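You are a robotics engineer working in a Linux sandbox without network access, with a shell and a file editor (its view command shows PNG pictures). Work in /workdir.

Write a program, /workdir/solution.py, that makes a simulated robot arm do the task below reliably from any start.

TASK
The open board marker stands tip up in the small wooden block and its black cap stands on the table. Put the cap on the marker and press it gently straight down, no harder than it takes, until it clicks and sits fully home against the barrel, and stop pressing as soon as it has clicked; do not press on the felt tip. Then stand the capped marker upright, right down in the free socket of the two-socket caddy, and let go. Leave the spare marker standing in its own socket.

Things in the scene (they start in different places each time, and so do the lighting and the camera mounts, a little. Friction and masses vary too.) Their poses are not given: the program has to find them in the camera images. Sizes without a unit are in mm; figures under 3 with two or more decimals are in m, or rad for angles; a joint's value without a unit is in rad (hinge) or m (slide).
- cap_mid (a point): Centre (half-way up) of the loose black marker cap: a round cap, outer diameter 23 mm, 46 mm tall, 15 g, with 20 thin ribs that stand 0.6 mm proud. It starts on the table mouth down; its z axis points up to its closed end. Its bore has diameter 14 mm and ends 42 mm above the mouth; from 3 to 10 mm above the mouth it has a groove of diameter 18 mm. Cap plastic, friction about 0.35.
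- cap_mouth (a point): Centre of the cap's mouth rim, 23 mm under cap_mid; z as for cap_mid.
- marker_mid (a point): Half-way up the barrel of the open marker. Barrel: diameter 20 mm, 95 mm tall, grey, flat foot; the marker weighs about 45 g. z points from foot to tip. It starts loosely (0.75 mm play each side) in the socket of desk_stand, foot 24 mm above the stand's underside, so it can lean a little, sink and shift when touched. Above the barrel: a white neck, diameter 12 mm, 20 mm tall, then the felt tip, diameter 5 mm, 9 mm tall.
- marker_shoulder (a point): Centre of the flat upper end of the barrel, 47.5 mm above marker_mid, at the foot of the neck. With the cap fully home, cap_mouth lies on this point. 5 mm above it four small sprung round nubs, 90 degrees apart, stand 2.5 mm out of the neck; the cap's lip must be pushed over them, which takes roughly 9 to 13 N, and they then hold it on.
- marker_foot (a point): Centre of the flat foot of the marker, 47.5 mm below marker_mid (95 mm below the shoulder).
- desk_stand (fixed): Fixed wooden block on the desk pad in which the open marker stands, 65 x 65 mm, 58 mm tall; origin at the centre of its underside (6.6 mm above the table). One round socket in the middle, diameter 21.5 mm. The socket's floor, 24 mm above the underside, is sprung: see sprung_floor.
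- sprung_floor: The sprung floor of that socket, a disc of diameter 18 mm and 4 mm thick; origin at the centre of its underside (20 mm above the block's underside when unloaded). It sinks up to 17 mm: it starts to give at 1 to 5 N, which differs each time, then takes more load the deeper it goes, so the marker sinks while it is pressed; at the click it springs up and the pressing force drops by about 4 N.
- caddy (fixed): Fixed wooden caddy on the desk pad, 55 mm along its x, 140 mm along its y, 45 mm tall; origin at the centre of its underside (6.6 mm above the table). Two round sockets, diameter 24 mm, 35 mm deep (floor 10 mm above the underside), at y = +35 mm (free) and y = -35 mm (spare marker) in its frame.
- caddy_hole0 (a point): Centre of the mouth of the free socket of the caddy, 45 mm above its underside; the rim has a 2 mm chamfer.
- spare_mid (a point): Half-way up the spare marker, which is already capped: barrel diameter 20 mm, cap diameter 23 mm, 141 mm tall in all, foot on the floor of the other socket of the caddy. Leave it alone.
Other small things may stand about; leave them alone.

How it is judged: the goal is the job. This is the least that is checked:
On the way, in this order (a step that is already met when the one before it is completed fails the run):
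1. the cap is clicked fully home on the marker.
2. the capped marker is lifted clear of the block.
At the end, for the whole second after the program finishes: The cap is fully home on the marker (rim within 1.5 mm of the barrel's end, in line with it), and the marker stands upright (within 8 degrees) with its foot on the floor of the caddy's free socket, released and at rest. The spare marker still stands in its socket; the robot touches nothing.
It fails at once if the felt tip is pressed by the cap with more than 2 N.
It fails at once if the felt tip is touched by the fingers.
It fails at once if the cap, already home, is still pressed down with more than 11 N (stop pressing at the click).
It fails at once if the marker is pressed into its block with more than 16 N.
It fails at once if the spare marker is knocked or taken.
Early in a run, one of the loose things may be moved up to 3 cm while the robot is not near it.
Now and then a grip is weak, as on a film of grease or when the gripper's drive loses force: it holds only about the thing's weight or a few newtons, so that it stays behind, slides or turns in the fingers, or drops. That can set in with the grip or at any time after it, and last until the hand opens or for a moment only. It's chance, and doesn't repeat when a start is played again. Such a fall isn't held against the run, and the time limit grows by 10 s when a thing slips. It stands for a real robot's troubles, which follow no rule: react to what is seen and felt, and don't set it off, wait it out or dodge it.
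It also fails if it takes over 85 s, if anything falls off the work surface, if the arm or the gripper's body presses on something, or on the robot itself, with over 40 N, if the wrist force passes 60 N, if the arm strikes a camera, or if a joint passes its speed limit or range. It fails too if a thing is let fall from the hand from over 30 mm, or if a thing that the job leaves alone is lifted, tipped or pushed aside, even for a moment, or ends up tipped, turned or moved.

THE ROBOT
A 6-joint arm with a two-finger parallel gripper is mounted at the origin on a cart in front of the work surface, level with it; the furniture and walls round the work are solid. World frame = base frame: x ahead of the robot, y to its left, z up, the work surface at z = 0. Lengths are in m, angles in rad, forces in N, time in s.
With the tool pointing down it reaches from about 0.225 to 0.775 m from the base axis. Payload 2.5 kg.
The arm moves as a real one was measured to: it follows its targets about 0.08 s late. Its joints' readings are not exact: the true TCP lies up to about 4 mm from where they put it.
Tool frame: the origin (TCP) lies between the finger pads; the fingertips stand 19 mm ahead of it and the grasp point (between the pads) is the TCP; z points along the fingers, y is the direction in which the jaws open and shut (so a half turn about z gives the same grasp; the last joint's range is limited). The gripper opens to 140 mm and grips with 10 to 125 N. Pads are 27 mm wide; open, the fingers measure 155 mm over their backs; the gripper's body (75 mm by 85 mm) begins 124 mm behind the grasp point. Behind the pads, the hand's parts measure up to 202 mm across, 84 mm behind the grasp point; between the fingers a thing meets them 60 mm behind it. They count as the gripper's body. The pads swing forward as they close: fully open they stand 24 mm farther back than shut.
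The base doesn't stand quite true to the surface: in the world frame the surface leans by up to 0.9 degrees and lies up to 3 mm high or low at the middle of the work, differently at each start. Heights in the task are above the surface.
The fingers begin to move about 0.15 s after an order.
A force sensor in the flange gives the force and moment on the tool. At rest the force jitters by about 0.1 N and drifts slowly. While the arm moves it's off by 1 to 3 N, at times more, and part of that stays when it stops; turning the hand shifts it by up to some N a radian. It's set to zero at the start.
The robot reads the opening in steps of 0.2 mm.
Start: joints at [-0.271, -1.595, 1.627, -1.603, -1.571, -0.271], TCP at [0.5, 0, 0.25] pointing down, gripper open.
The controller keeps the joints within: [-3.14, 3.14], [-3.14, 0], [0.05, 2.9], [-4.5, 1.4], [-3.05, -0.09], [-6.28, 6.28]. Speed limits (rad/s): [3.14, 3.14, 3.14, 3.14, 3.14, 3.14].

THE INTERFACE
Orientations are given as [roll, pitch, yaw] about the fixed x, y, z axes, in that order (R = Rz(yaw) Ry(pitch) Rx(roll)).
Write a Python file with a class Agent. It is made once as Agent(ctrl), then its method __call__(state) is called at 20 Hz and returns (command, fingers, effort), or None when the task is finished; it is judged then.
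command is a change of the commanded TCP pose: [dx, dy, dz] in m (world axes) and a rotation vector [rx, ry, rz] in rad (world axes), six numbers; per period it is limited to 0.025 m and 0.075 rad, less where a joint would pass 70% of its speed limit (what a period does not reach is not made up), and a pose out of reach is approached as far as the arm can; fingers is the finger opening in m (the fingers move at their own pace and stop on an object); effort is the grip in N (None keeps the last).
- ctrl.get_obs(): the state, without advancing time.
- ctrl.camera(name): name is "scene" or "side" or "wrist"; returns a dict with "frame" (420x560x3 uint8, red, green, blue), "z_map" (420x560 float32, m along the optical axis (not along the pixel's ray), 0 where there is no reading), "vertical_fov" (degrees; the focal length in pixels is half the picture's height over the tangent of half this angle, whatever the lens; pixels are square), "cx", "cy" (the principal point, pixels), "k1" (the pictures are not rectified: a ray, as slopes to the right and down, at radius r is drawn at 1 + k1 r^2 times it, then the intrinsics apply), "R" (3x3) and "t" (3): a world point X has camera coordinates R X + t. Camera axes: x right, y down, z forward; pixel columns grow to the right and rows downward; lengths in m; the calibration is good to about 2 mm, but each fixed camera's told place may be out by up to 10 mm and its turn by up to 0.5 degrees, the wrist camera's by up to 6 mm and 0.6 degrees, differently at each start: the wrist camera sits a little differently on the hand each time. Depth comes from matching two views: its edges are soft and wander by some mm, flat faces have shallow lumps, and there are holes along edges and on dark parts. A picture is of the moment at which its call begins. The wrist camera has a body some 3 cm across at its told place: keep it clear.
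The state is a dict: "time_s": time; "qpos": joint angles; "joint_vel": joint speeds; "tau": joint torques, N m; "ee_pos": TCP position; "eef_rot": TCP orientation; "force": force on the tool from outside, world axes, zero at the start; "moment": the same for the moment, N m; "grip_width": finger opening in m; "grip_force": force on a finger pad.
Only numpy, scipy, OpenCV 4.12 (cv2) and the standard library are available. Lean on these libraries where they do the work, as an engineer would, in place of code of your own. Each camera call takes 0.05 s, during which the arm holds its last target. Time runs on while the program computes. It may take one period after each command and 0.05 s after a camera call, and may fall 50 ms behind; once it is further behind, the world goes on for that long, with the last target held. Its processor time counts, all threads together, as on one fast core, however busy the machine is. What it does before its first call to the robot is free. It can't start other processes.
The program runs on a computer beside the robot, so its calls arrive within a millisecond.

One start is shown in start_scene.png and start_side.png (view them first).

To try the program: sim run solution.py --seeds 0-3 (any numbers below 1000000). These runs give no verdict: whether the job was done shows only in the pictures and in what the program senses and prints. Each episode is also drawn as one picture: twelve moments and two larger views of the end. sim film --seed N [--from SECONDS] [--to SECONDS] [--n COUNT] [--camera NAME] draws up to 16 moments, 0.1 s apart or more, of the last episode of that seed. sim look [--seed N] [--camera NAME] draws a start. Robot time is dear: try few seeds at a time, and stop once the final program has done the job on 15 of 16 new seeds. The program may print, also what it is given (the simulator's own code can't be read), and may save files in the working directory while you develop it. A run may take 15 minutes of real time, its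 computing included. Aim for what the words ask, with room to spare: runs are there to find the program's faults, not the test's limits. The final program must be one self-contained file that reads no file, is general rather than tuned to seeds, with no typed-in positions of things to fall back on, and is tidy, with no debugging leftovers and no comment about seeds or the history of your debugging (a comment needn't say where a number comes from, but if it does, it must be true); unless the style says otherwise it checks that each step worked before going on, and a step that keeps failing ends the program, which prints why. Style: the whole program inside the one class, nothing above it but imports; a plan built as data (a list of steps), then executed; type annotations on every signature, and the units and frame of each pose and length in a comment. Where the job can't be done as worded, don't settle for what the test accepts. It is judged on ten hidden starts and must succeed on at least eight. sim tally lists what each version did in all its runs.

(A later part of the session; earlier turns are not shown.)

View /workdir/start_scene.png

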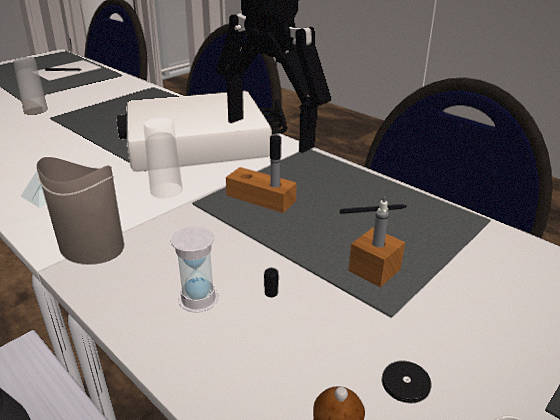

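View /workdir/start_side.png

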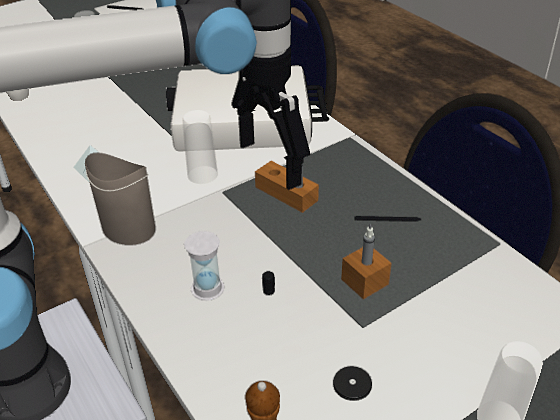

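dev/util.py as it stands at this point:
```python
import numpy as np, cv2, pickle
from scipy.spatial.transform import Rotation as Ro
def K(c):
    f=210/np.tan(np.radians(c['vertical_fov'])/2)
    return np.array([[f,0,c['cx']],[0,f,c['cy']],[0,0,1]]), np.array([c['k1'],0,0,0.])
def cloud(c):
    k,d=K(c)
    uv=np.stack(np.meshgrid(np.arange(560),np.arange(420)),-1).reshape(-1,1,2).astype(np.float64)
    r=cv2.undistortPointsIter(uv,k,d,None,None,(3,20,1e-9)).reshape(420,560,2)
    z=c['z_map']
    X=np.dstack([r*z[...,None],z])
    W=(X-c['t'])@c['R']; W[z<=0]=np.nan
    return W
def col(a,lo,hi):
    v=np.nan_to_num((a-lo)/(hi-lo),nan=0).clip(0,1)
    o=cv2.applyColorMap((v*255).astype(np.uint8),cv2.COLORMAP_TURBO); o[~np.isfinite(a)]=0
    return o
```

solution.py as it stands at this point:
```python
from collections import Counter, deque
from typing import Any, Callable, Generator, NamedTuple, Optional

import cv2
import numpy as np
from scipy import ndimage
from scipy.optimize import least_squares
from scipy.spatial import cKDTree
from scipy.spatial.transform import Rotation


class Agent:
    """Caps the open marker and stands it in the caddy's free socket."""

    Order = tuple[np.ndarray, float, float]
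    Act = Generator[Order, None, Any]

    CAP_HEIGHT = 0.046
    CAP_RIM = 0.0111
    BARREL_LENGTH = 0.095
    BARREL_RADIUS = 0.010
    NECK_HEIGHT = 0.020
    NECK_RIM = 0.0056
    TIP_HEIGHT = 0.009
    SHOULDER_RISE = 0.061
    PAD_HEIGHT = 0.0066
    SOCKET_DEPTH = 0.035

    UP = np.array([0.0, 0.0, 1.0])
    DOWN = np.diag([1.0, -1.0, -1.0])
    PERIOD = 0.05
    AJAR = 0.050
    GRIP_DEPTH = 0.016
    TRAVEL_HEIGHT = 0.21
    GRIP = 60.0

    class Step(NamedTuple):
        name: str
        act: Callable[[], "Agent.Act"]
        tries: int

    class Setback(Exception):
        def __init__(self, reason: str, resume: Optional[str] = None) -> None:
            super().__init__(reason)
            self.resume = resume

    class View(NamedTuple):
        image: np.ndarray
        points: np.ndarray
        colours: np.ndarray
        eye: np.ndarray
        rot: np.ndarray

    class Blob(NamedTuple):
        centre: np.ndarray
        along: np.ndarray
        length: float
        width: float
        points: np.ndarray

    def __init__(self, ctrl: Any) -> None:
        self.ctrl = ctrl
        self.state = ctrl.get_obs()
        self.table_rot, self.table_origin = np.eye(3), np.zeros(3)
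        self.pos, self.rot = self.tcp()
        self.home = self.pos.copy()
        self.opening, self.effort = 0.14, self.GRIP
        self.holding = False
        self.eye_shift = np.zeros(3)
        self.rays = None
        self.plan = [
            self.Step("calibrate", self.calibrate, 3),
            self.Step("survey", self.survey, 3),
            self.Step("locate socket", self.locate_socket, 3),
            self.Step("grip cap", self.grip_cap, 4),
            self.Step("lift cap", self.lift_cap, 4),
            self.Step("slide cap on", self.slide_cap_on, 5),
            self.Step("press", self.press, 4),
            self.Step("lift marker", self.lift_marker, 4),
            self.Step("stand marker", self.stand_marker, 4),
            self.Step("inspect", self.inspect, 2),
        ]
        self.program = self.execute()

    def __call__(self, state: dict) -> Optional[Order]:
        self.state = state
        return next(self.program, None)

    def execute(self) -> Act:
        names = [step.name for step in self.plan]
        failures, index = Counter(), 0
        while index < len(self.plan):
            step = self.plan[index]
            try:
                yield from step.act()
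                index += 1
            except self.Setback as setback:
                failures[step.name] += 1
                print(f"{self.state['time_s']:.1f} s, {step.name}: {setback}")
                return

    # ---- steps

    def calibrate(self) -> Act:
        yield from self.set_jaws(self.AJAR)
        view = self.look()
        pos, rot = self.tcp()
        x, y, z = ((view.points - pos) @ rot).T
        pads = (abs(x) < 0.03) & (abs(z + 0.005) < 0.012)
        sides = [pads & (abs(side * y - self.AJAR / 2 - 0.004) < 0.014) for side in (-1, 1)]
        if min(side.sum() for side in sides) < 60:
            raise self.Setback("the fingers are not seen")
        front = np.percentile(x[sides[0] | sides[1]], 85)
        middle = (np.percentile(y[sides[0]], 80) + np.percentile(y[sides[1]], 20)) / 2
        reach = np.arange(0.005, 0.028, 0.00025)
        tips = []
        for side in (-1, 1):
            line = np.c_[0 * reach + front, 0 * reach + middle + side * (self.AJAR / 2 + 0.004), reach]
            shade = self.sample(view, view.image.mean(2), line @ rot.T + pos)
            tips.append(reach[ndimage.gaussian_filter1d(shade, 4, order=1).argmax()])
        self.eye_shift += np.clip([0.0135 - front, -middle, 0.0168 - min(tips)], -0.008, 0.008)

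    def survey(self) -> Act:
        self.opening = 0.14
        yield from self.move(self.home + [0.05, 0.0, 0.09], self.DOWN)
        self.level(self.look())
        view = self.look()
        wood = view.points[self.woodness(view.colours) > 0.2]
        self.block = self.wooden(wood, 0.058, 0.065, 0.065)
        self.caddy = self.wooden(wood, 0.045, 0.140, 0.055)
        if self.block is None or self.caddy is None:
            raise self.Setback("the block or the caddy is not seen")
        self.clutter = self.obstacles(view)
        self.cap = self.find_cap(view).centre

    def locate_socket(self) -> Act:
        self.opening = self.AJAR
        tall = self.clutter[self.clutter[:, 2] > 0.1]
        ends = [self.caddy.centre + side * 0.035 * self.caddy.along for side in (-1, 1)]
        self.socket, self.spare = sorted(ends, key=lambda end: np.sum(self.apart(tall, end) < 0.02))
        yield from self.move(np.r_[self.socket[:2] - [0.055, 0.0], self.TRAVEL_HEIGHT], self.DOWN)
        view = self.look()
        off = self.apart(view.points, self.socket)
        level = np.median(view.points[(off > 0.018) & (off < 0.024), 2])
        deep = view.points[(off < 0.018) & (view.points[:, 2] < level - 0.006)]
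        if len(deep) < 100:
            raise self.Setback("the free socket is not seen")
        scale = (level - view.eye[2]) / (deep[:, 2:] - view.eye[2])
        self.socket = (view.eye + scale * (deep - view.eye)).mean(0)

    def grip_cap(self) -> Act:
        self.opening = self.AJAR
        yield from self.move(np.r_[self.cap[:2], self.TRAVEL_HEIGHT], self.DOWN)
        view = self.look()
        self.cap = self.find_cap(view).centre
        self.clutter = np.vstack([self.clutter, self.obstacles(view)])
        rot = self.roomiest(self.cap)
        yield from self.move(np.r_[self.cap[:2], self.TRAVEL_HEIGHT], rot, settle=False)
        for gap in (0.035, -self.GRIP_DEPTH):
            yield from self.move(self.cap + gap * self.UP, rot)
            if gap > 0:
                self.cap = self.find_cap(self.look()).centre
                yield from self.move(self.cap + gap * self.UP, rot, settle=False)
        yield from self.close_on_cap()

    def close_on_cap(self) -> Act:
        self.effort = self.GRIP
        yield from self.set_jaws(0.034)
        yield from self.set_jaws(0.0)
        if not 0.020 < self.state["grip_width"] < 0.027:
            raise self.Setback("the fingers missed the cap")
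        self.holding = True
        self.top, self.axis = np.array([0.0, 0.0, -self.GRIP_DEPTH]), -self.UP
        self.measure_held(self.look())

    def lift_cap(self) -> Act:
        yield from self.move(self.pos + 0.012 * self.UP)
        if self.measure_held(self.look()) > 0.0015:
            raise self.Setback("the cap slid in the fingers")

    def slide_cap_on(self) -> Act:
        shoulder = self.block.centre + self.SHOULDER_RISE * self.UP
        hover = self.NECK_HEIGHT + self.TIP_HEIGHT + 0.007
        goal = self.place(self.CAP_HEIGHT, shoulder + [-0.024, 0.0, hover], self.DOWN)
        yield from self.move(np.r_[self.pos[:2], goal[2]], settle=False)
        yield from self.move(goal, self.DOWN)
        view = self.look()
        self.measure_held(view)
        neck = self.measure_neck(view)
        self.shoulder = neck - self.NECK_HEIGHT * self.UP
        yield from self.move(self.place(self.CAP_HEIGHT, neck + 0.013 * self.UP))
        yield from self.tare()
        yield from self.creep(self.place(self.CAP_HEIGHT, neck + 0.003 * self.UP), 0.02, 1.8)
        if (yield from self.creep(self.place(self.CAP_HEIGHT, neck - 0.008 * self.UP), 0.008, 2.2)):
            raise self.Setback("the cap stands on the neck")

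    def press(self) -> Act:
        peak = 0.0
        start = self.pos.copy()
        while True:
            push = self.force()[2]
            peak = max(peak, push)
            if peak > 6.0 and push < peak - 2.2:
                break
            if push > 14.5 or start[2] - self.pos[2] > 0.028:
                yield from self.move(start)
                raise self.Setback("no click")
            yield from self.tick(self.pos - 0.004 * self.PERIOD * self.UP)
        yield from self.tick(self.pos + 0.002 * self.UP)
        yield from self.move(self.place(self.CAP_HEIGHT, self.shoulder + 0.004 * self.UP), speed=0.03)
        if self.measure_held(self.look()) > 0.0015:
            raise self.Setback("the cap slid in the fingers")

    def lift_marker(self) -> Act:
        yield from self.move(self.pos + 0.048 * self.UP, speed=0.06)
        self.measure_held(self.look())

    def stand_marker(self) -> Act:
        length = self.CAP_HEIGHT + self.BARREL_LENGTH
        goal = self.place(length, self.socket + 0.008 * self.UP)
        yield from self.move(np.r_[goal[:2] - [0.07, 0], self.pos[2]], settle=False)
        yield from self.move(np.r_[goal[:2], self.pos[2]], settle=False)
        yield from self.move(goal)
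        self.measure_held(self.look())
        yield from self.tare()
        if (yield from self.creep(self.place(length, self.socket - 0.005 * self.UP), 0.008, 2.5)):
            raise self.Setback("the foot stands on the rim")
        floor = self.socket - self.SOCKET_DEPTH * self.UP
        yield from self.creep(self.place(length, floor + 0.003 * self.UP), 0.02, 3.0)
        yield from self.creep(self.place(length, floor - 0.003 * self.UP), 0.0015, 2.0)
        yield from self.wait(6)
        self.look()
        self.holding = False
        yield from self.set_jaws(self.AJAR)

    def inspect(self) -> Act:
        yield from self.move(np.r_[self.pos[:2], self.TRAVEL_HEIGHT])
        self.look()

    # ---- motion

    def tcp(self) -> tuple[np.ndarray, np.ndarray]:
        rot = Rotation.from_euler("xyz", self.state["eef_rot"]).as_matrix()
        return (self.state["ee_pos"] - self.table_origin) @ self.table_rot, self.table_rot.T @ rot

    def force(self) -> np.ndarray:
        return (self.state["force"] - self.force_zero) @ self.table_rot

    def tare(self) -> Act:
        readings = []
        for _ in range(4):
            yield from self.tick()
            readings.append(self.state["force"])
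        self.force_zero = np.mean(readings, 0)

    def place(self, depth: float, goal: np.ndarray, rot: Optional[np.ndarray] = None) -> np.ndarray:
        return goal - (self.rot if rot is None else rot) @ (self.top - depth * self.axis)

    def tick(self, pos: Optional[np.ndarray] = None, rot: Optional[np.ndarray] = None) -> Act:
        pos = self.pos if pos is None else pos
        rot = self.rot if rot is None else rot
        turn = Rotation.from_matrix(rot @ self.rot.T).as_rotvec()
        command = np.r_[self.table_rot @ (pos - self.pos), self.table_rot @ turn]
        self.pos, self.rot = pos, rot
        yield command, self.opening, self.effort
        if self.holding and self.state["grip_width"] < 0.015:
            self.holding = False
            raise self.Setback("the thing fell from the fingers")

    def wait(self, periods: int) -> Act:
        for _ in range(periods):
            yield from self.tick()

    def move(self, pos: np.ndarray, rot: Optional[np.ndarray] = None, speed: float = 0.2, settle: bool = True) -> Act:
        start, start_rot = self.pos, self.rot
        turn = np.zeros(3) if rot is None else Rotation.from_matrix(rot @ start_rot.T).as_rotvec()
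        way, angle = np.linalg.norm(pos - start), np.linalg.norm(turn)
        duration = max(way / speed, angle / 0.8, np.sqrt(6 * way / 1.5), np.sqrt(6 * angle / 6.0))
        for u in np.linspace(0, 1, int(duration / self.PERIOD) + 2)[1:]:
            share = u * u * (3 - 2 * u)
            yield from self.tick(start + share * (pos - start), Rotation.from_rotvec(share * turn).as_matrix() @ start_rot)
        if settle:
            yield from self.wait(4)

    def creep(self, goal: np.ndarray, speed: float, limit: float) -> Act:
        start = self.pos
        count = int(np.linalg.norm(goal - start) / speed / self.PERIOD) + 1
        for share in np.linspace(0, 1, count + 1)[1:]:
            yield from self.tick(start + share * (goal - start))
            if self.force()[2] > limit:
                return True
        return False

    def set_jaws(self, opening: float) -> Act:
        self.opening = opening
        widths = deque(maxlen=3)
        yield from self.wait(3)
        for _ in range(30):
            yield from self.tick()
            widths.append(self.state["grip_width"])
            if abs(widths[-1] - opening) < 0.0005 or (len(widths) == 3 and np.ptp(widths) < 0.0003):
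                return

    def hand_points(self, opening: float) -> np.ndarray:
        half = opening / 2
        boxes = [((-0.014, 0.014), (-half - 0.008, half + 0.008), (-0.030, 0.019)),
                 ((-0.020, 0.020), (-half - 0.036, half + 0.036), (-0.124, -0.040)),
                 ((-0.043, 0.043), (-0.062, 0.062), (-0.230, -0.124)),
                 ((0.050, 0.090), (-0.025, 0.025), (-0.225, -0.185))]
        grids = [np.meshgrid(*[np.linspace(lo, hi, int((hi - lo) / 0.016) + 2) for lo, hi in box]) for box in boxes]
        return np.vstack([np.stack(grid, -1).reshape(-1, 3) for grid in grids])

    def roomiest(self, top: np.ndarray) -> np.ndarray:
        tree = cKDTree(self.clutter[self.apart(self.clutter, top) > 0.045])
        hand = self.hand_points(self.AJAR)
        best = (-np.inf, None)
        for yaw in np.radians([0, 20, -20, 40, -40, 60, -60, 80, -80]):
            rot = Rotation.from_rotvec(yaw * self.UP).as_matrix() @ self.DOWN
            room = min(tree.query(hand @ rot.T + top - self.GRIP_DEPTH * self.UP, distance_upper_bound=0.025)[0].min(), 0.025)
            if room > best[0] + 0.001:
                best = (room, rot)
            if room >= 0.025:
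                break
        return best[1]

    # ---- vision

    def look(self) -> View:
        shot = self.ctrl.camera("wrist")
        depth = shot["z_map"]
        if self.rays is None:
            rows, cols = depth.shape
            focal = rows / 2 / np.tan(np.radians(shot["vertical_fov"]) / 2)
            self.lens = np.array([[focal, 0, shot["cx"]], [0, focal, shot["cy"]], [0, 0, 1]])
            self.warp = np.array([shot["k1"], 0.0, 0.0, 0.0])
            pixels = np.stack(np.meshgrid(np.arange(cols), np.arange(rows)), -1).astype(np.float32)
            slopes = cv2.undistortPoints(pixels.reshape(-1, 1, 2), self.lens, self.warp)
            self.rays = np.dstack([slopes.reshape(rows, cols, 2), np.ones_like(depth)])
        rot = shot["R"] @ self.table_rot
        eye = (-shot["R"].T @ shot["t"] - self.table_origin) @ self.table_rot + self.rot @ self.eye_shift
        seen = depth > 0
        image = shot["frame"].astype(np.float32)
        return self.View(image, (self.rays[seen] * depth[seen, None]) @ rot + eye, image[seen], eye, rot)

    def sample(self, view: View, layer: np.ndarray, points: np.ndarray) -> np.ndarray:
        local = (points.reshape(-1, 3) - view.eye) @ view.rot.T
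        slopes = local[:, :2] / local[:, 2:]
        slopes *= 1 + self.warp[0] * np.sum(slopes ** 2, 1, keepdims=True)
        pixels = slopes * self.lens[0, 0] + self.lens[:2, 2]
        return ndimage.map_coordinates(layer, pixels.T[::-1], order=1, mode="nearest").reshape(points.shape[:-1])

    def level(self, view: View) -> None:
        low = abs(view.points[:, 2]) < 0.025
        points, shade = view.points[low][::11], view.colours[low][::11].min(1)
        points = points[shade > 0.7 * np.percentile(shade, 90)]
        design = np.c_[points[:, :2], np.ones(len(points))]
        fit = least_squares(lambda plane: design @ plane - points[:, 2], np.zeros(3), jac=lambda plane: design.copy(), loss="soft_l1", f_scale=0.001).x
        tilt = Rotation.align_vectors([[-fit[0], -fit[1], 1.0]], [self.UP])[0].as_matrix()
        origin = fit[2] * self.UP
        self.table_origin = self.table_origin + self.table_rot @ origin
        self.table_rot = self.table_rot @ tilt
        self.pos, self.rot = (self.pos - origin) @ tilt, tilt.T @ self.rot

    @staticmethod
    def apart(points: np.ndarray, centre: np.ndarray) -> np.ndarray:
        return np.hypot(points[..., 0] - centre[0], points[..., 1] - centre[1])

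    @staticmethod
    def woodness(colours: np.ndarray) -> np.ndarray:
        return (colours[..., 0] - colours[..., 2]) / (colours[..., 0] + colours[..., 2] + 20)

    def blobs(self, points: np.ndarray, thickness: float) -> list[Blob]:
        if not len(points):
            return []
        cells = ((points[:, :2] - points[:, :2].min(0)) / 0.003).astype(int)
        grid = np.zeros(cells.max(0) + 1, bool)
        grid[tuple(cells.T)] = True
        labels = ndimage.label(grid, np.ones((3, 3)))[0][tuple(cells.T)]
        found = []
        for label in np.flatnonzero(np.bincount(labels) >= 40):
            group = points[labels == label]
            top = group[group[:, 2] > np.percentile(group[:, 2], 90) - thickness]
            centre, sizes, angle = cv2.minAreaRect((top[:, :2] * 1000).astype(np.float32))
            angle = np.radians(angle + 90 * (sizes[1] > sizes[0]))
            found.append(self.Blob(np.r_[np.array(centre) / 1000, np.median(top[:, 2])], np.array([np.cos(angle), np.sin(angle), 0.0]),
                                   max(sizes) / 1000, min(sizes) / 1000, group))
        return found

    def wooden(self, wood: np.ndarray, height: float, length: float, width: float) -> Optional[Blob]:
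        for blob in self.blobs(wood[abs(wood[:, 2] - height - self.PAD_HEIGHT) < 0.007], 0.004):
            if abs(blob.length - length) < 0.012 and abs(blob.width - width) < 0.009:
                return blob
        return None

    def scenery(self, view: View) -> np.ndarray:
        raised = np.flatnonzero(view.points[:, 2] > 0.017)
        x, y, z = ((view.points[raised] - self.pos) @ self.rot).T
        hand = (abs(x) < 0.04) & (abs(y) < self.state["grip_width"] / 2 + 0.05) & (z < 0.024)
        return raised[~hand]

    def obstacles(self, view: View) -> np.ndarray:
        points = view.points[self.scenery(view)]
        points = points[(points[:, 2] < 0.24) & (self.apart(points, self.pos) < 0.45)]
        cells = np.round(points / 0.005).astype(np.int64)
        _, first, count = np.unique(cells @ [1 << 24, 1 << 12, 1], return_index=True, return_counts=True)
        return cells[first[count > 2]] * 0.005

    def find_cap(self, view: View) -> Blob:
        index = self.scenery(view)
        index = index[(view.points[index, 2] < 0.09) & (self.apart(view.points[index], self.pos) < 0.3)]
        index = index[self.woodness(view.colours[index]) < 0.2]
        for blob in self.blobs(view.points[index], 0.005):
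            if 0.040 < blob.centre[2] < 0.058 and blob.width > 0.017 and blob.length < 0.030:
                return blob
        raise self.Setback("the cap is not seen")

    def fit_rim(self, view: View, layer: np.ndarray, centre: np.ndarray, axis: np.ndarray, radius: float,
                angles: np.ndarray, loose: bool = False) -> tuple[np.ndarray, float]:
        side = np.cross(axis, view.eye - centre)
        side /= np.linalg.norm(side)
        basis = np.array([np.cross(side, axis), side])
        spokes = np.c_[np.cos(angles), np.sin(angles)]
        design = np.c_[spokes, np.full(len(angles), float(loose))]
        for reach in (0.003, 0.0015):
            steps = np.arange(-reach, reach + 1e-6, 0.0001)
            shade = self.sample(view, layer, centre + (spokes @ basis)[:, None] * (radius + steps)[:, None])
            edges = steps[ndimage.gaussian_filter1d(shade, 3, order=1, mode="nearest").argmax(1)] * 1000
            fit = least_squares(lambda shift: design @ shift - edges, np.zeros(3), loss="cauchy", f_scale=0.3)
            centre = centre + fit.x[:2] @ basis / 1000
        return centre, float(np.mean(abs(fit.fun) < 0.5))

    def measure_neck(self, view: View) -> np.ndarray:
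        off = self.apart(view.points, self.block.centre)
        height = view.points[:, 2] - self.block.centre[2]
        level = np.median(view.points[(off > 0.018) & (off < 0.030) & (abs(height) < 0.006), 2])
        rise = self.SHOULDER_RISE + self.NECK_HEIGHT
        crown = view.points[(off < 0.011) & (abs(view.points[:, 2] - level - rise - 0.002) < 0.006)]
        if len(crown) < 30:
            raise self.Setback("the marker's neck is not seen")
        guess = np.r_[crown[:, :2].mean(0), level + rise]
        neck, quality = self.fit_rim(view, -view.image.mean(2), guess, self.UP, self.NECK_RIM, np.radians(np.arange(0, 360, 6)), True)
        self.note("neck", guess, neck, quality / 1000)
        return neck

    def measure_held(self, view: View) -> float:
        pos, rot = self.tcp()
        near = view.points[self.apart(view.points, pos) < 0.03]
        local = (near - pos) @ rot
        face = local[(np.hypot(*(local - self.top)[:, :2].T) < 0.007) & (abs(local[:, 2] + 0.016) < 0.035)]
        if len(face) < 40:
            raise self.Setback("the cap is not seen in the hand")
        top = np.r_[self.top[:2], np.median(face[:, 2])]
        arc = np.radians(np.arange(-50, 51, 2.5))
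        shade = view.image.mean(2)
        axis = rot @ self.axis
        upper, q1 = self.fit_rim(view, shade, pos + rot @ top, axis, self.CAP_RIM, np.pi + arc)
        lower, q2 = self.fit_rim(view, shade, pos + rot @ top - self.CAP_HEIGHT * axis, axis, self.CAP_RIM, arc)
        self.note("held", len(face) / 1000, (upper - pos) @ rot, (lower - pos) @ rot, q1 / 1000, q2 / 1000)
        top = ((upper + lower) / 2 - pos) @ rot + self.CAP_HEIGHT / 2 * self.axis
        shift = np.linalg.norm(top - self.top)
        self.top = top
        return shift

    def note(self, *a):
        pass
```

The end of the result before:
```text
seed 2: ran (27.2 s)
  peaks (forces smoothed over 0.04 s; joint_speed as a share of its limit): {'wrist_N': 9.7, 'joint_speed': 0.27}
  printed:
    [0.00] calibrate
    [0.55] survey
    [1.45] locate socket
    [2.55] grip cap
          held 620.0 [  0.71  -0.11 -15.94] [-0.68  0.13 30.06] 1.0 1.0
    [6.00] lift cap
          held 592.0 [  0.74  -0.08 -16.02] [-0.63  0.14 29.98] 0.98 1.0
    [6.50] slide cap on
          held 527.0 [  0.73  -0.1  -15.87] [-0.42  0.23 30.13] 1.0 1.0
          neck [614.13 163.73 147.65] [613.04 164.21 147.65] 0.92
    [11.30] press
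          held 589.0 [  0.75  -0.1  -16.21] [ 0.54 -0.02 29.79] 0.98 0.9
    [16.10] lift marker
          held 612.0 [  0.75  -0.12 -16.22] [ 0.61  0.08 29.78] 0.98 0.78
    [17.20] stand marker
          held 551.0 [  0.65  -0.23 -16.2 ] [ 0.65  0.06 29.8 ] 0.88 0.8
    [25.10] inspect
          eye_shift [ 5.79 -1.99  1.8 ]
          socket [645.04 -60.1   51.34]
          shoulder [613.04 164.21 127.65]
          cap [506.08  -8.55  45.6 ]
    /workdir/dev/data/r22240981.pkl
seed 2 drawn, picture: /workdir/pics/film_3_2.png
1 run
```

View /workdir/pics/film_3_2.png

```bash
cd /workdir; cat > dev/show.py <<'E'
import sys; sys.path.insert(0,'dev')
from util import *
np.set_printoptions(precision=2,suppress=True,linewidth=150)
shots,log,keep=pickle.load(open(sys.argv[1],'rb'))
ims=[]
for d in shots:
    c=d['shot'];W=cloud(c); z=d['state']['ee_pos'][2]
    a=np.hstack([c['frame'][110:420,200:360,::-1],col(W[110:420,200:360,2]-z,-0.16,0.04)])
    a=cv2.resize(a,None,fx=1.3,fy=1.3); cv2.putText(a,'%s %.1f'%(d['step'],d['state']['time_s']),(5,20),0,.6,(0,0,255),2); ims.append(a)
ims=ims[int(sys.argv[2]):][:16]
while len(ims)%4: ims.append(a*0)
cv2.imwrite('m.png',np.vstack([np.hstack(ims[i:i+4]) for i in range(0,len(ims),4)]))
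E
cat > dev/frc.py <<'E'
import sys,pickle,numpy as np
np.set_printoptions(precision=2,suppress=True,linewidth=150)
shots,log,keep=pickle.load(open(sys.argv[1],'rb'))
t0,t1,k=map(float,sys.argv[2:5])
for st,s,p,f0 in [l for l in log if t0<=l[1]['time_s']<=t1][::int(k)]:
    print('%.2f'%s['time_s'],st[:8],((s['ee_pos']-keep['table_origin'])@keep['table_rot'])*1e3,'%.2f'%(p[2]*1e3),s['force']-(0 if f0 is None else f0),'%.1f %.1f'%(s['grip_width']*1e3,s['grip_force']))
E
python3 dev/show.py dev/data/r22240981.pkl 3; python3 dev/frc.py dev/data/r22240981.pkl 4.9 6.1 1;python3 dev/frc.py dev/data/r22240981.pkl 8.9 14.5 2; python3 dev/frc.py dev/data/r22240981.pkl 14.5 16.3 1; python3 dev/frc.py dev/data/r22240981.pkl 16.3 25 2
```

View /workdir/m.png

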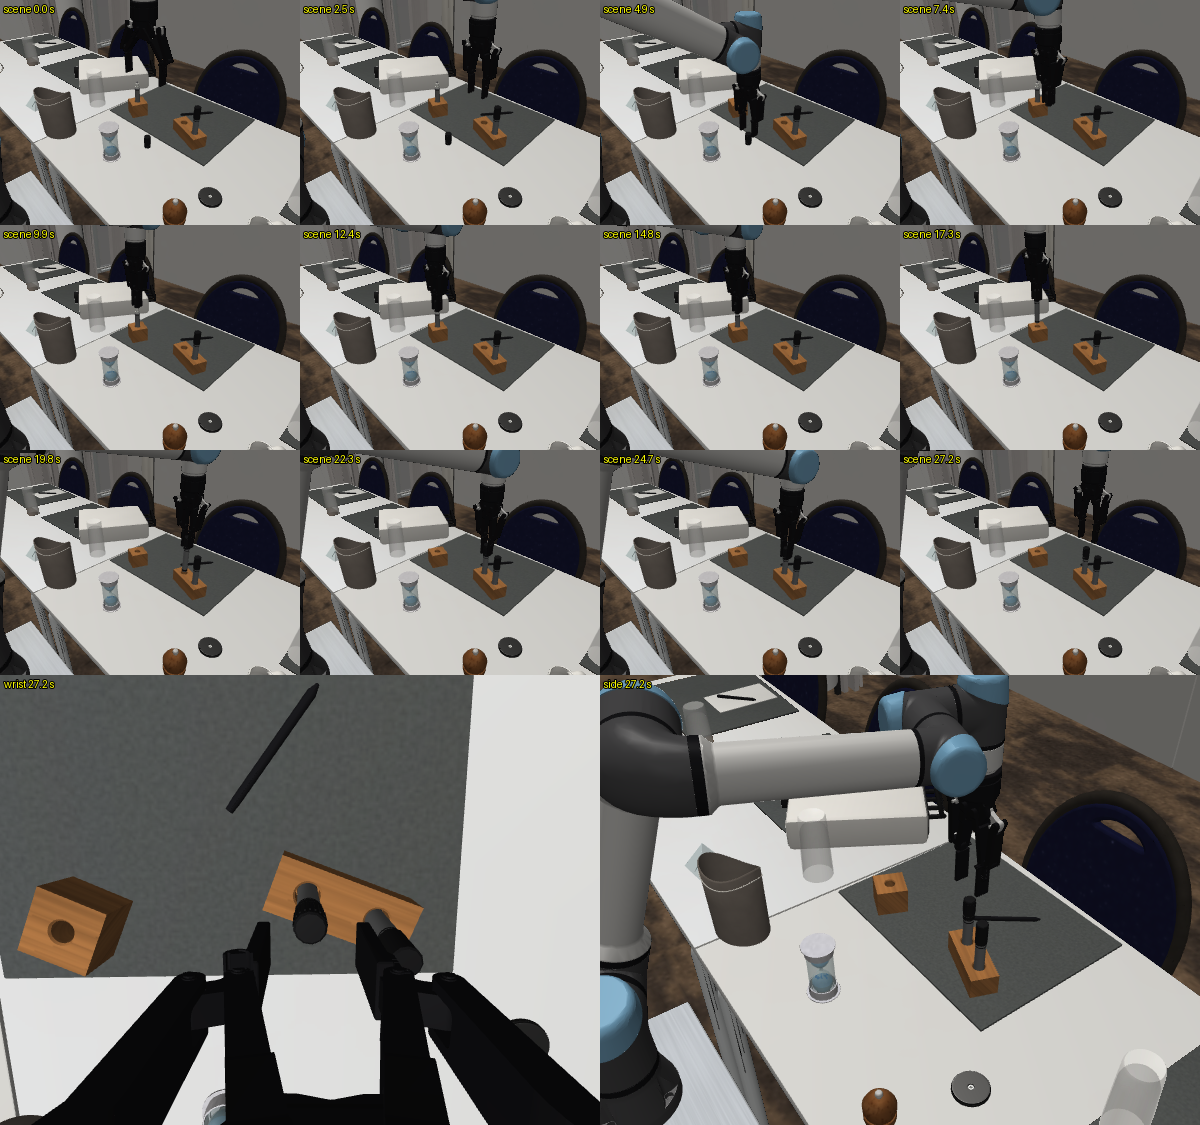

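```text
4.90 grip cap [506.4   -8.63  71.68] 62.65 [ 0.07 -0.58  0.89] 49.9 0.0
4.95 grip cap [506.36  -8.62  65.36] 55.10 [-0.04 -0.23  0.14] 49.9 0.0
5.00 grip cap [506.28  -8.61  58.16] 47.55 [-0.47 -0.1  -1.78] 49.9 0.0
5.05 grip cap [506.19  -8.59  50.68] 40.62 [-0.82 -0.36 -0.38] 49.9 0.0
5.10 grip cap [506.07  -8.55  43.56] 34.90 [ 0.83 -1.12 -1.66] 49.9 0.0
5.15 grip cap [505.95  -8.53  37.42] 31.03 [-0.41 -1.04 -0.99] 49.9 0.0
5.20 grip cap [505.81  -8.49  32.87] 29.60 [-0.12 -0.17 -1.8 ] 49.9 0.0
5.25 grip cap [505.83  -8.51  30.5 ] 29.60 [ 0.04 -0.16 -0.58] 49.9 0.0
5.30 grip cap [505.84  -8.5   29.63] 29.60 [-0.29 -0.01 -0.47] 49.9 0.0
5.35 grip cap [505.95  -8.53  29.49] 29.60 [-0.32 -0.12  0.37] 49.9 0.0
5.40 grip cap [506.02  -8.54  29.53] 29.60 [-0.41 -0.15  0.36] 49.9 0.0
5.45 grip cap [506.06  -8.55  29.56] 29.60 [-0.11 -0.32  0.33] 49.9 0.0
5.50 grip cap [506.07  -8.56  29.58] 29.60 [-0.51 -0.26  0.26] 49.9 0.0
5.55 grip cap [506.08  -8.56  29.6 ] 29.60 [-0.33 -0.4   0.24] 49.9 0.0
5.60 grip cap [506.08  -8.55  29.6 ] 29.60 [-0.31 -0.1   0.2 ] 40.0 0.0
5.65 grip cap [506.07  -8.56  29.6 ] 29.60 [-0.33 -0.04  0.11] 34.3 0.0
5.70 grip cap [506.07  -8.56  29.59] 29.60 [-0.32 -0.23  0.62] 34.0 0.0
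5.75 grip cap [506.08  -8.55  29.6 ] 29.60 [-0.44 -0.45  0.44] 34.0 0.0
5.80 grip cap [506.08  -8.56  29.6 ] 29.60 [-0.34 -0.29  0.53] 34.0 0.0
5.85 grip cap [506.07  -8.55  29.59] 29.60 [-0.46  0.87  0.46] 24.2 0.1
5.90 grip cap [506.33  -8.64  29.87] 29.60 [-0.74 -0.18  3.48] 20.2 58.4
5.95 grip cap [506.32  -8.63  29.86] 29.60 [-0.79 -0.12  3.93] 20.2 58.4
6.00 grip cap [506.32  -8.63  29.86] 29.60 [-0.46 -0.17  3.8 ] 20.2 58.4
6.10 lift cap [506.23  -8.61  29.94] 30.85 [-0.36 -0.03 -0.01] 20.2 58.4
8.90 slide ca [606.03 163.87 191.07] 190.82 [ 0.96  0.03 -0.38] 20.2 58.4
9.00 slide ca [611.96 164.16 190.73] 190.77 [ 0.5  -0.11 -0.2 ] 20.2 58.4
9.10 slide ca [612.88 164.24 190.62] 190.77 [-0.16 -0.13 -0.27] 20.2 58.4
9.20 slide ca [612.89 164.26 190.71] 190.77 [-0.4  -0.18 -0.27] 20.2 58.4
9.30 slide ca [612.88 164.27 190.74] 190.77 [-0.33 -0.41 -0.44] 20.2 58.4
9.40 slide ca [612.91 164.27 190.68] 189.87 [-0.03  0.03  0.5 ] 20.2 58.4
9.50 slide ca [612.91 164.27 189.32] 188.05 [ 0.15 -0.38  0.07] 20.2 58.4
9.60 slide ca [612.88 164.27 187.49] 186.23 [ 0.06 -0.56  0.23] 20.2 58.4
9.70 slide ca [612.88 164.26 185.66] 184.41 [ 0.41 -0.19  0.7 ] 20.2 58.4
9.80 slide ca [612.88 164.27 183.84] 182.59 [ 0.25 -0.17  0.42] 20.2 58.4
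9.90 slide ca [612.88 164.27 182.02] 180.77 [ 0.18 -0.13 -0.11] 20.2 58.4
10.00 slide ca [612.85 164.26 180.54] 179.99 [ 0.07 -0.14  0.22] 20.2 58.4
10.10 slide ca [612.88 164.27 179.72] 179.20 [ 0.36 -0.08 -0.29] 20.2 58.4
10.20 slide ca [612.87 164.26 178.94] 178.42 [ 0.23 -0.38  0.13] 20.2 58.4
10.30 slide ca [612.88 164.27 178.16] 177.63 [ 0.62 -0.39 -0.26] 20.2 58.4
10.40 slide ca [612.88 164.26 177.37] 176.85 [ 0.09 -0.16 -0.05] 20.2 58.4
10.50 slide ca [612.88 164.27 176.59] 176.06 [ 0.13 -0.23 -0.02] 20.2 58.4
10.60 slide ca [612.88 164.27 175.8 ] 175.27 [ 0.05 -0.34  0.11] 20.2 58.4
10.70 slide ca [612.88 164.27 175.01] 174.49 [1.02 0.42 0.1 ] 20.2 58.4
10.80 slide ca [612.88 164.27 174.23] 173.70 [ 0.49 -0.17  0.54] 20.2 58.4
10.90 slide ca [612.88 164.27 173.45] 172.92 [ 0.63 -0.36  0.4 ] 20.2 58.4
11.00 slide ca [612.88 164.27 172.66] 172.13 [ 0.67 -0.48  0.04] 20.2 58.4
11.10 slide ca [612.88 164.27 171.87] 171.35 [ 0.43 -0.23  0.25] 20.2 58.4
11.20 slide ca [612.88 164.27 171.09] 170.56 [0.59 0.07 0.66] 20.2 58.4
11.30 slide ca [612.88 164.27 170.3 ] 169.77 [0.33 0.01 0.78] 20.2 58.4
11.40 press [612.87 164.27 169.65] 169.37 [ 0.48 -0.29  0.6 ] 20.2 58.4
11.50 press [612.87 164.28 169.23] 168.97 [ 0.06 -0.68  0.58] 20.2 58.4
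11.60 press [612.88 164.27 168.83] 168.57 [ 0.04 -0.24  0.37] 20.2 58.4
11.70 press [612.88 164.28 168.44] 168.17 [ 0.27 -0.33  0.34] 20.2 58.4
11.80 press [612.88 164.27 168.03] 167.77 [0.25 0.01 0.66] 20.2 58.4
11.90 press [612.88 164.27 167.63] 167.37 [ 0.48 -0.36  0.81] 20.2 58.4
12.00 press [612.88 164.27 167.24] 166.97 [ 0.84 -0.31  0.8 ] 20.2 58.4
12.10 press [612.88 164.27 166.84] 166.57 [ 0.86 -0.28  0.43] 20.2 58.4
12.20 press [612.88 164.27 166.43] 166.17 [ 0.57 -0.2   0.49] 20.2 58.4
12.30 press [612.88 164.27 166.03] 165.77 [ 0.74 -0.09  0.53] 20.2 58.4
12.40 press [612.88 164.27 165.63] 165.37 [ 0.84 -0.27  0.81] 20.2 58.4
12.50 press [612.92 164.26 165.31] 164.97 [ 0.79 -0.71  1.23] 20.2 58.5
12.60 press [612.98 164.26 165.01] 164.57 [ 0.44 -0.64  2.14] 20.2 58.5
12.70 press [613.02 164.26 164.69] 164.17 [ 0.55 -0.94  3.31] 20.2 58.6
12.80 press [613.03 164.26 164.32] 163.77 [ 0.61 -0.17  3.1 ] 20.2 58.6
12.90 press [613.04 164.27 163.95] 163.37 [ 0.21 -0.31  3.48] 20.2 58.6
13.00 press [613.05 164.26 163.57] 162.97 [ 0.5  -0.64  3.66] 20.2 58.7
13.10 press [613.07 164.28 163.21] 162.57 [ 0.43 -0.3   4.13] 20.2 58.7
13.20 press [613.09 164.28 162.84] 162.17 [ 0.15 -0.34  4.14] 20.2 58.7
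13.30 press [613.1  164.27 162.47] 161.77 [-0.11 -0.18  4.8 ] 20.2 58.8
13.40 press [613.12 164.28 162.1 ] 161.37 [ 0.09 -0.67  5.19] 20.2 58.8
13.50 press [613.13 164.28 161.73] 160.97 [ 0.03 -0.52  5.22] 20.2 58.8
13.60 press [613.15 164.27 161.35] 160.57 [-0.27 -0.6   5.45] 20.2 58.8
13.70 press [613.16 164.28 160.98] 160.17 [ 0.2  -0.46  5.3 ] 20.2 58.9
13.80 press [613.17 164.28 160.6 ] 159.77 [ 0.29 -0.36  5.5 ] 20.2 58.9
13.90 press [613.19 164.28 160.24] 159.37 [ 0.7  -0.15  5.84] 20.2 58.9
14.00 press [613.2  164.28 159.87] 158.97 [ 0.32 -0.45  5.83] 20.2 58.9
14.10 press [613.22 164.28 159.5 ] 158.57 [ 0.64 -0.26  6.36] 20.2 58.9
14.20 press [613.24 164.28 159.13] 158.17 [ 0.44 -0.26  6.56] 20.2 58.9
14.30 press [613.25 164.28 158.76] 157.77 [0.69 0.2  7.  ] 20.2 59.0
14.40 press [613.26 164.29 158.38] 157.37 [ 0.5  -0.11  7.13] 20.2 59.0
14.50 press [613.28 164.29 158.01] 156.97 [ 0.4  -0.25  7.26] 20.2 59.1
14.50 press [613.28 164.29 158.01] 156.97 [ 0.4  -0.25  7.26] 20.2 59.1
14.55 press [613.29 164.29 157.82] 156.77 [0.26 0.16 7.23] 20.2 59.1
14.60 press [613.3  164.3  157.63] 156.57 [0.54 0.33 7.7 ] 20.2 59.1
14.65 press [613.3  164.3  157.45] 156.37 [0.67 0.11 7.98] 20.2 59.1
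14.70 press [613.31 164.3  157.27] 156.17 [0.61 0.14 7.98] 20.2 59.1
14.75 press [613.32 164.3  157.08] 155.97 [ 0.83 -0.02  8.02] 20.2 59.1
14.80 press [613.32 164.3  156.89] 155.77 [0.21 0.15 7.85] 20.2 59.1
14.85 press [613.33 164.3  156.7 ] 155.57 [0.23 0.12 8.07] 20.2 59.2
14.90 press [613.34 164.3  156.52] 155.37 [0.37 0.21 8.51] 20.2 59.2
14.95 press [613.35 164.3  156.34] 155.17 [0.21 0.25 8.5 ] 20.2 59.2
15.00 press [613.36 164.3  156.15] 154.97 [0.21 0.46 8.75] 20.2 59.2
15.05 press [613.37 164.3  155.97] 154.77 [0.26 0.45 8.93] 20.2 59.2
15.10 press [613.37 164.3  155.78] 154.57 [-0.4   0.73  9.14] 20.2 59.2
15.15 press [613.38 164.3  155.59] 154.37 [-0.28  0.5   9.47] 20.2 59.2
15.20 press [613.39 164.3  155.42] 154.17 [-0.15  0.54  9.27] 20.2 59.2
15.25 press [613.4  164.3  155.23] 153.97 [-0.15  0.34  9.27] 20.2 59.2
15.30 press [613.41 164.3  155.05] 153.77 [-0.05  0.48  9.62] 20.2 59.3
15.35 press [613.41 164.31 154.86] 153.57 [-0.38  0.52  9.55] 20.2 59.3
15.40 press [613.42 164.31 154.67] 153.37 [ 0.06  0.37 10.32] 20.2 59.3
15.45 press [613.43 164.31 154.49] 153.17 [ 0.17  0.2  10.59] 20.2 59.3
15.50 press [613.44 164.31 154.31] 152.97 [-0.14  0.71 10.81] 20.2 59.3
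15.55 press [613.43 164.31 154.1 ] 152.77 [ 0.04  0.61 10.41] 20.2 59.4
15.60 press [613.28 164.25 153.65] 152.57 [-0.2  -0.13  6.02] 20.2 59.3
15.65 press [613.16 164.19 153.49] 154.57 [0.61 0.06 4.99] 20.2 59.3
15.70 press [613.14 164.18 154.38] 155.32 [ 0.82 -0.37  5.37] 20.2 59.2
15.75 press [613.17 164.19 155.51] 157.11 [ 0.08 -0.13  3.77] 20.2 59.1
15.80 press [613.08 164.2  156.88] 159.24 [0.5  0.4  2.74] 20.2 59.0
15.85 press [612.95 164.23 158.58] 161.03 [-0.04  0.79 -0.16] 20.2 58.7
15.90 press [612.88 164.26 160.18] 161.77 [0.55 1.03 0.01] 20.2 58.7
15.95 press [612.93 164.27 161.31] 161.77 [0.47 0.22 0.27] 20.2 58.7
16.00 press [612.93 164.28 161.71] 161.77 [-0.04  0.23 -0.02] 20.2 58.7
16.05 press [612.9  164.27 161.76] 161.77 [0.04 0.31 0.07] 20.2 58.7
16.10 press [612.86 164.28 161.73] 161.77 [0.03 0.38 0.05] 20.2 58.7
16.20 lift mar [612.83 164.27 161.73] 162.25 [ 0.05  0.38 -0.08] 20.2 58.7
16.25 lift mar [612.77 164.26 162.07] 163.61 [ 0.26  0.14 -0.59] 20.2 58.7
16.30 lift mar [612.75 164.26 163.06] 165.73 [ 0.65  0.33 -0.53] 20.2 58.7
16.30 lift mar [612.75 164.26 163.06] 165.73 [ 0.65  0.33 -0.53] 20.2 58.7
16.40 lift mar [612.75 164.26 167.32] 171.79 [ 0.94 -0.18 -1.33] 20.2 58.7
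16.50 lift mar [612.79 164.26 173.92] 179.49 [ 1.11 -0.36 -1.01] 20.2 58.7
16.60 lift mar [612.82 164.26 181.89] 187.89 [-0.2  -0.19 -0.48] 20.2 58.7
16.70 lift mar [612.86 164.26 190.29] 196.06 [-0.14 -0.1  -0.4 ] 20.2 58.7
16.80 lift mar [612.89 164.27 198.17] 203.05 [-0.27 -0.24 -0.84] 20.2 58.7
16.90 lift mar [612.92 164.27 204.58] 207.94 [-0.12 -0.57  1.22] 20.2 58.7
17.00 lift mar [612.94 164.27 208.61] 209.77 [ 0.83 -0.48 -0.9 ] 20.2 58.7
17.10 lift mar [612.91 164.27 209.73] 209.77 [ 0.45  0.22 -1.07] 20.2 58.7
17.20 lift mar [612.86 164.27 209.72] 209.77 [ 0.4   0.02 -1.2 ] 20.2 58.7
17.35 stand ma [612.65 163.19 209.69] 209.77 [ 0.36  2.1  -0.85] 20.2 58.7
17.45 stand ma [611.32 155.75 209.62] 209.77 [ 1.02  2.04 -1.72] 20.2 58.7
17.55 stand ma [608.75 140.51 209.64] 209.77 [ 0.65  1.47 -0.14] 20.2 58.7
17.65 stand ma [605.14 119.14 209.67] 209.77 [0.43 0.51 0.3 ] 20.2 58.7
17.75 stand ma [600.77  93.41 209.7 ] 209.77 [-0.25 -0.01 -2.69] 20.2 58.7
17.85 stand ma [595.94  65.12 209.72] 209.77 [-0.09  0.93  0.4 ] 20.2 58.7
17.95 stand ma [590.97  36.05 209.73] 209.77 [ 0.05 -0.1  -0.24] 20.2 58.7
18.05 stand ma [586.13   7.96 209.73] 209.77 [ 0.73 -0.63  0.6 ] 20.2 58.7
18.15 stand ma [581.76 -17.39 209.73] 209.77 [ 0.84 -0.52 -1.32] 20.2 58.7
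18.25 stand ma [578.19 -38.23 209.77] 209.77 [ 0.66 -0.22  0.22] 20.2 58.7
18.35 stand ma [575.62 -52.77 209.71] 209.77 [ 0.99 -1.25 -0.25] 20.2 58.7
18.45 stand ma [574.62 -59.38 209.69] 209.77 [-0.48 -0.47 -0.24] 20.2 58.7
18.55 stand ma [579.19 -60.14 209.82] 209.77 [-1.52  0.99 -1.63] 20.2 58.7
18.65 stand ma [592.38 -60.15 210.  ] 209.77 [-0.18 -0.23 -0.1 ] 20.2 58.7
18.75 stand ma [610.3  -60.16 209.93] 209.77 [ 0.46  0.77 -0.61] 20.2 58.7
18.85 stand ma [627.98 -60.16 209.76] 209.77 [ 2.    0.57 -0.87] 20.2 58.7
18.95 stand ma [640.36 -60.15 209.53] 209.77 [ 1.78  0.76 -0.85] 20.2 58.7
19.05 stand ma [644.23 -60.16 208.35] 204.69 [-0.03 -0.02  0.22] 20.2 58.7
19.15 stand ma [644.51 -60.15 201.48] 194.22 [0.65 0.21 0.57] 20.2 58.7
19.25 stand ma [644.32 -60.1  191.29] 185.55 [ 0.1  -0.44 -0.4 ] 20.2 58.7
19.35 stand ma [644.11 -60.05 184.76] 184.12 [ 0.38 -0.32 -1.38] 20.2 58.7
19.45 stand ma [644.23 -60.08 183.91] 184.12 [ 0.81 -0.03 -0.45] 20.2 58.7
19.60 stand ma [644.31 -60.1  184.03] 184.12 [ 0.43  0.12 -0.48] 20.2 58.7
19.70 stand ma [644.31 -60.1  184.03] 184.12 [ 0.54 -0.06 -0.63] 20.2 58.7
19.80 stand ma [644.32 -60.11 184.  ] 183.73 [-0.18  0.04  0.4 ] 20.2 58.7
19.90 stand ma [644.32 -60.12 183.42] 182.94 [-0.34  0.23 -0.14] 20.2 58.7
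20.00 stand ma [644.31 -60.11 182.63] 182.16 [ 0.07  0.08 -0.32] 20.2 58.7
20.10 stand ma [644.31 -60.12 181.83] 181.37 [-0.28  0.05 -0.4 ] 20.2 58.7
20.20 stand ma [644.31 -60.13 181.05] 180.58 [-0.4   0.26 -0.2 ] 20.2 58.7
20.30 stand ma [644.32 -60.12 180.26] 179.80 [-0.49 -0.08 -0.11] 20.2 58.7
20.40 stand ma [644.32 -60.13 179.48] 179.01 [-0.06  0.15 -0.07] 20.2 58.7
20.50 stand ma [644.32 -60.14 178.69] 178.22 [-0.14  0.18 -0.1 ] 20.2 58.7
20.60 stand ma [644.33 -60.15 177.9 ] 177.44 [-0.08  0.09 -0.12] 20.2 58.7
20.70 stand ma [644.32 -60.15 177.11] 176.65 [ 0.07  0.28 -0.1 ] 20.2 58.7
20.80 stand ma [644.33 -60.15 176.33] 175.86 [-0.2  -0.15  0.23] 20.2 58.7
20.90 stand ma [644.33 -60.15 175.55] 175.08 [-0.53 -0.57  0.37] 20.2 58.7
21.00 stand ma [644.33 -60.15 174.76] 174.29 [-0.11  0.31  0.35] 20.2 58.7
21.10 stand ma [644.33 -60.15 173.97] 173.50 [0.21 0.83 0.06] 20.2 58.7
21.20 stand ma [644.33 -60.16 173.18] 172.72 [-0.67  0.24  0.16] 20.2 58.7
21.30 stand ma [644.34 -60.16 172.4 ] 171.93 [-0.49  0.72 -0.03] 20.2 58.7
21.40 stand ma [644.34 -60.17 171.62] 171.14 [-0.1   0.15 -0.17] 20.2 58.7
21.50 stand ma [644.38 -60.18 170.46] 169.22 [0.19 0.3  0.36] 20.2 58.7
21.60 stand ma [644.35 -60.17 168.56] 167.29 [-0.5  -0.09  0.48] 20.2 58.7
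21.70 stand ma [644.34 -60.17 166.62] 165.36 [-0.19 -0.26  1.08] 20.2 58.7
21.80 stand ma [644.34 -60.17 164.69] 163.43 [-0.07 -0.27  0.19] 20.2 58.7
21.90 stand ma [644.34 -60.17 162.76] 161.50 [ 0.09 -0.89  0.48] 20.2 58.7
22.00 stand ma [644.34 -60.17 160.84] 159.57 [ 0.4  -0.78  0.3 ] 20.2 58.7
22.10 stand ma [644.34 -60.17 158.91] 157.64 [ 0.14 -0.42  0.47] 20.2 58.7
22.20 stand ma [644.34 -60.17 156.98] 155.72 [-0.39  0.42  0.75] 20.2 58.7
22.30 stand ma [644.34 -60.17 155.05] 153.79 [0.1  0.24 0.57] 20.2 58.7
22.40 stand ma [644.34 -60.17 153.12] 151.86 [-0.03 -0.61  0.64] 20.2 58.7
22.50 stand ma [644.34 -60.17 151.19] 149.93 [-0.64 -0.7  -0.02] 20.2 58.7
22.60 stand ma [644.34 -60.17 149.27] 148.00 [-0.43 -1.19 -0.21] 20.2 58.7
22.70 stand ma [644.34 -60.17 147.34] 146.07 [-0.19 -0.19  0.86] 20.2 58.7
22.80 stand ma [644.34 -60.17 145.41] 144.14 [-0.51 -0.42  0.65] 20.2 58.7
22.90 stand ma [644.28 -60.16 144.04] 143.99 [-0.3  -0.    0.38] 20.2 58.7
23.00 stand ma [644.32 -60.16 143.84] 143.84 [-0.37 -0.01  0.84] 20.2 58.7
23.10 stand ma [644.34 -60.17 143.71] 143.69 [-0.11  0.24  0.66] 20.2 58.7
23.20 stand ma [644.34 -60.18 143.56] 143.54 [-0.14  0.25  0.91] 20.2 58.7
23.30 stand ma [644.34 -60.17 143.41] 143.39 [-0.17  0.13  0.9 ] 20.2 58.7
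23.40 stand ma [644.34 -60.18 143.26] 143.24 [-0.28  0.43  0.79] 20.2 58.7
23.50 stand ma [644.33 -60.17 143.11] 143.09 [-0.7  -0.01  1.21] 20.2 58.7
23.60 stand ma [644.33 -60.17 142.96] 142.94 [-0.72 -0.01  0.93] 20.2 58.7
23.70 stand ma [644.34 -60.18 142.82] 142.79 [-0.5  -0.01  1.14] 20.2 58.7
23.80 stand ma [644.34 -60.17 142.67] 142.64 [-0.32 -0.04  1.11] 20.2 58.7
23.90 stand ma [644.33 -60.17 142.51] 142.49 [-0.67 -0.04  1.22] 20.2 58.7
24.00 stand ma [644.34 -60.17 142.37] 142.34 [-0.43  0.04  1.04] 20.2 58.7
24.10 stand ma [644.33 -60.17 142.2 ] 142.19 [-0.28 -0.08  0.97] 20.2 58.7
24.20 stand ma [644.34 -60.17 142.06] 142.04 [-0.4  -0.03  1.39] 20.2 58.7
24.30 stand ma [644.33 -60.17 141.91] 141.89 [-0.25  0.18  1.18] 20.2 58.7
24.40 stand ma [644.35 -60.17 141.78] 141.74 [-0.25 -0.18  1.63] 20.2 58.7
24.50 stand ma [644.41 -60.19 141.75] 141.67 [-0.13 -0.15  2.53] 20.2 58.8
24.60 stand ma [644.43 -60.19 141.75] 141.67 [-0.26 -0.07  2.61] 20.2 58.8
24.70 stand ma [644.42 -60.19 141.75] 141.67 [0.15 0.13 2.41] 20.2 58.8
24.85 stand ma [644.42 -60.19 141.74] 141.67 [-0.34 -0.12  2.45] 20.2 58.8
24.95 stand ma [644.42 -60.19 141.75] 141.67 [0.04 0.14 2.72] 20.2 58.8
```

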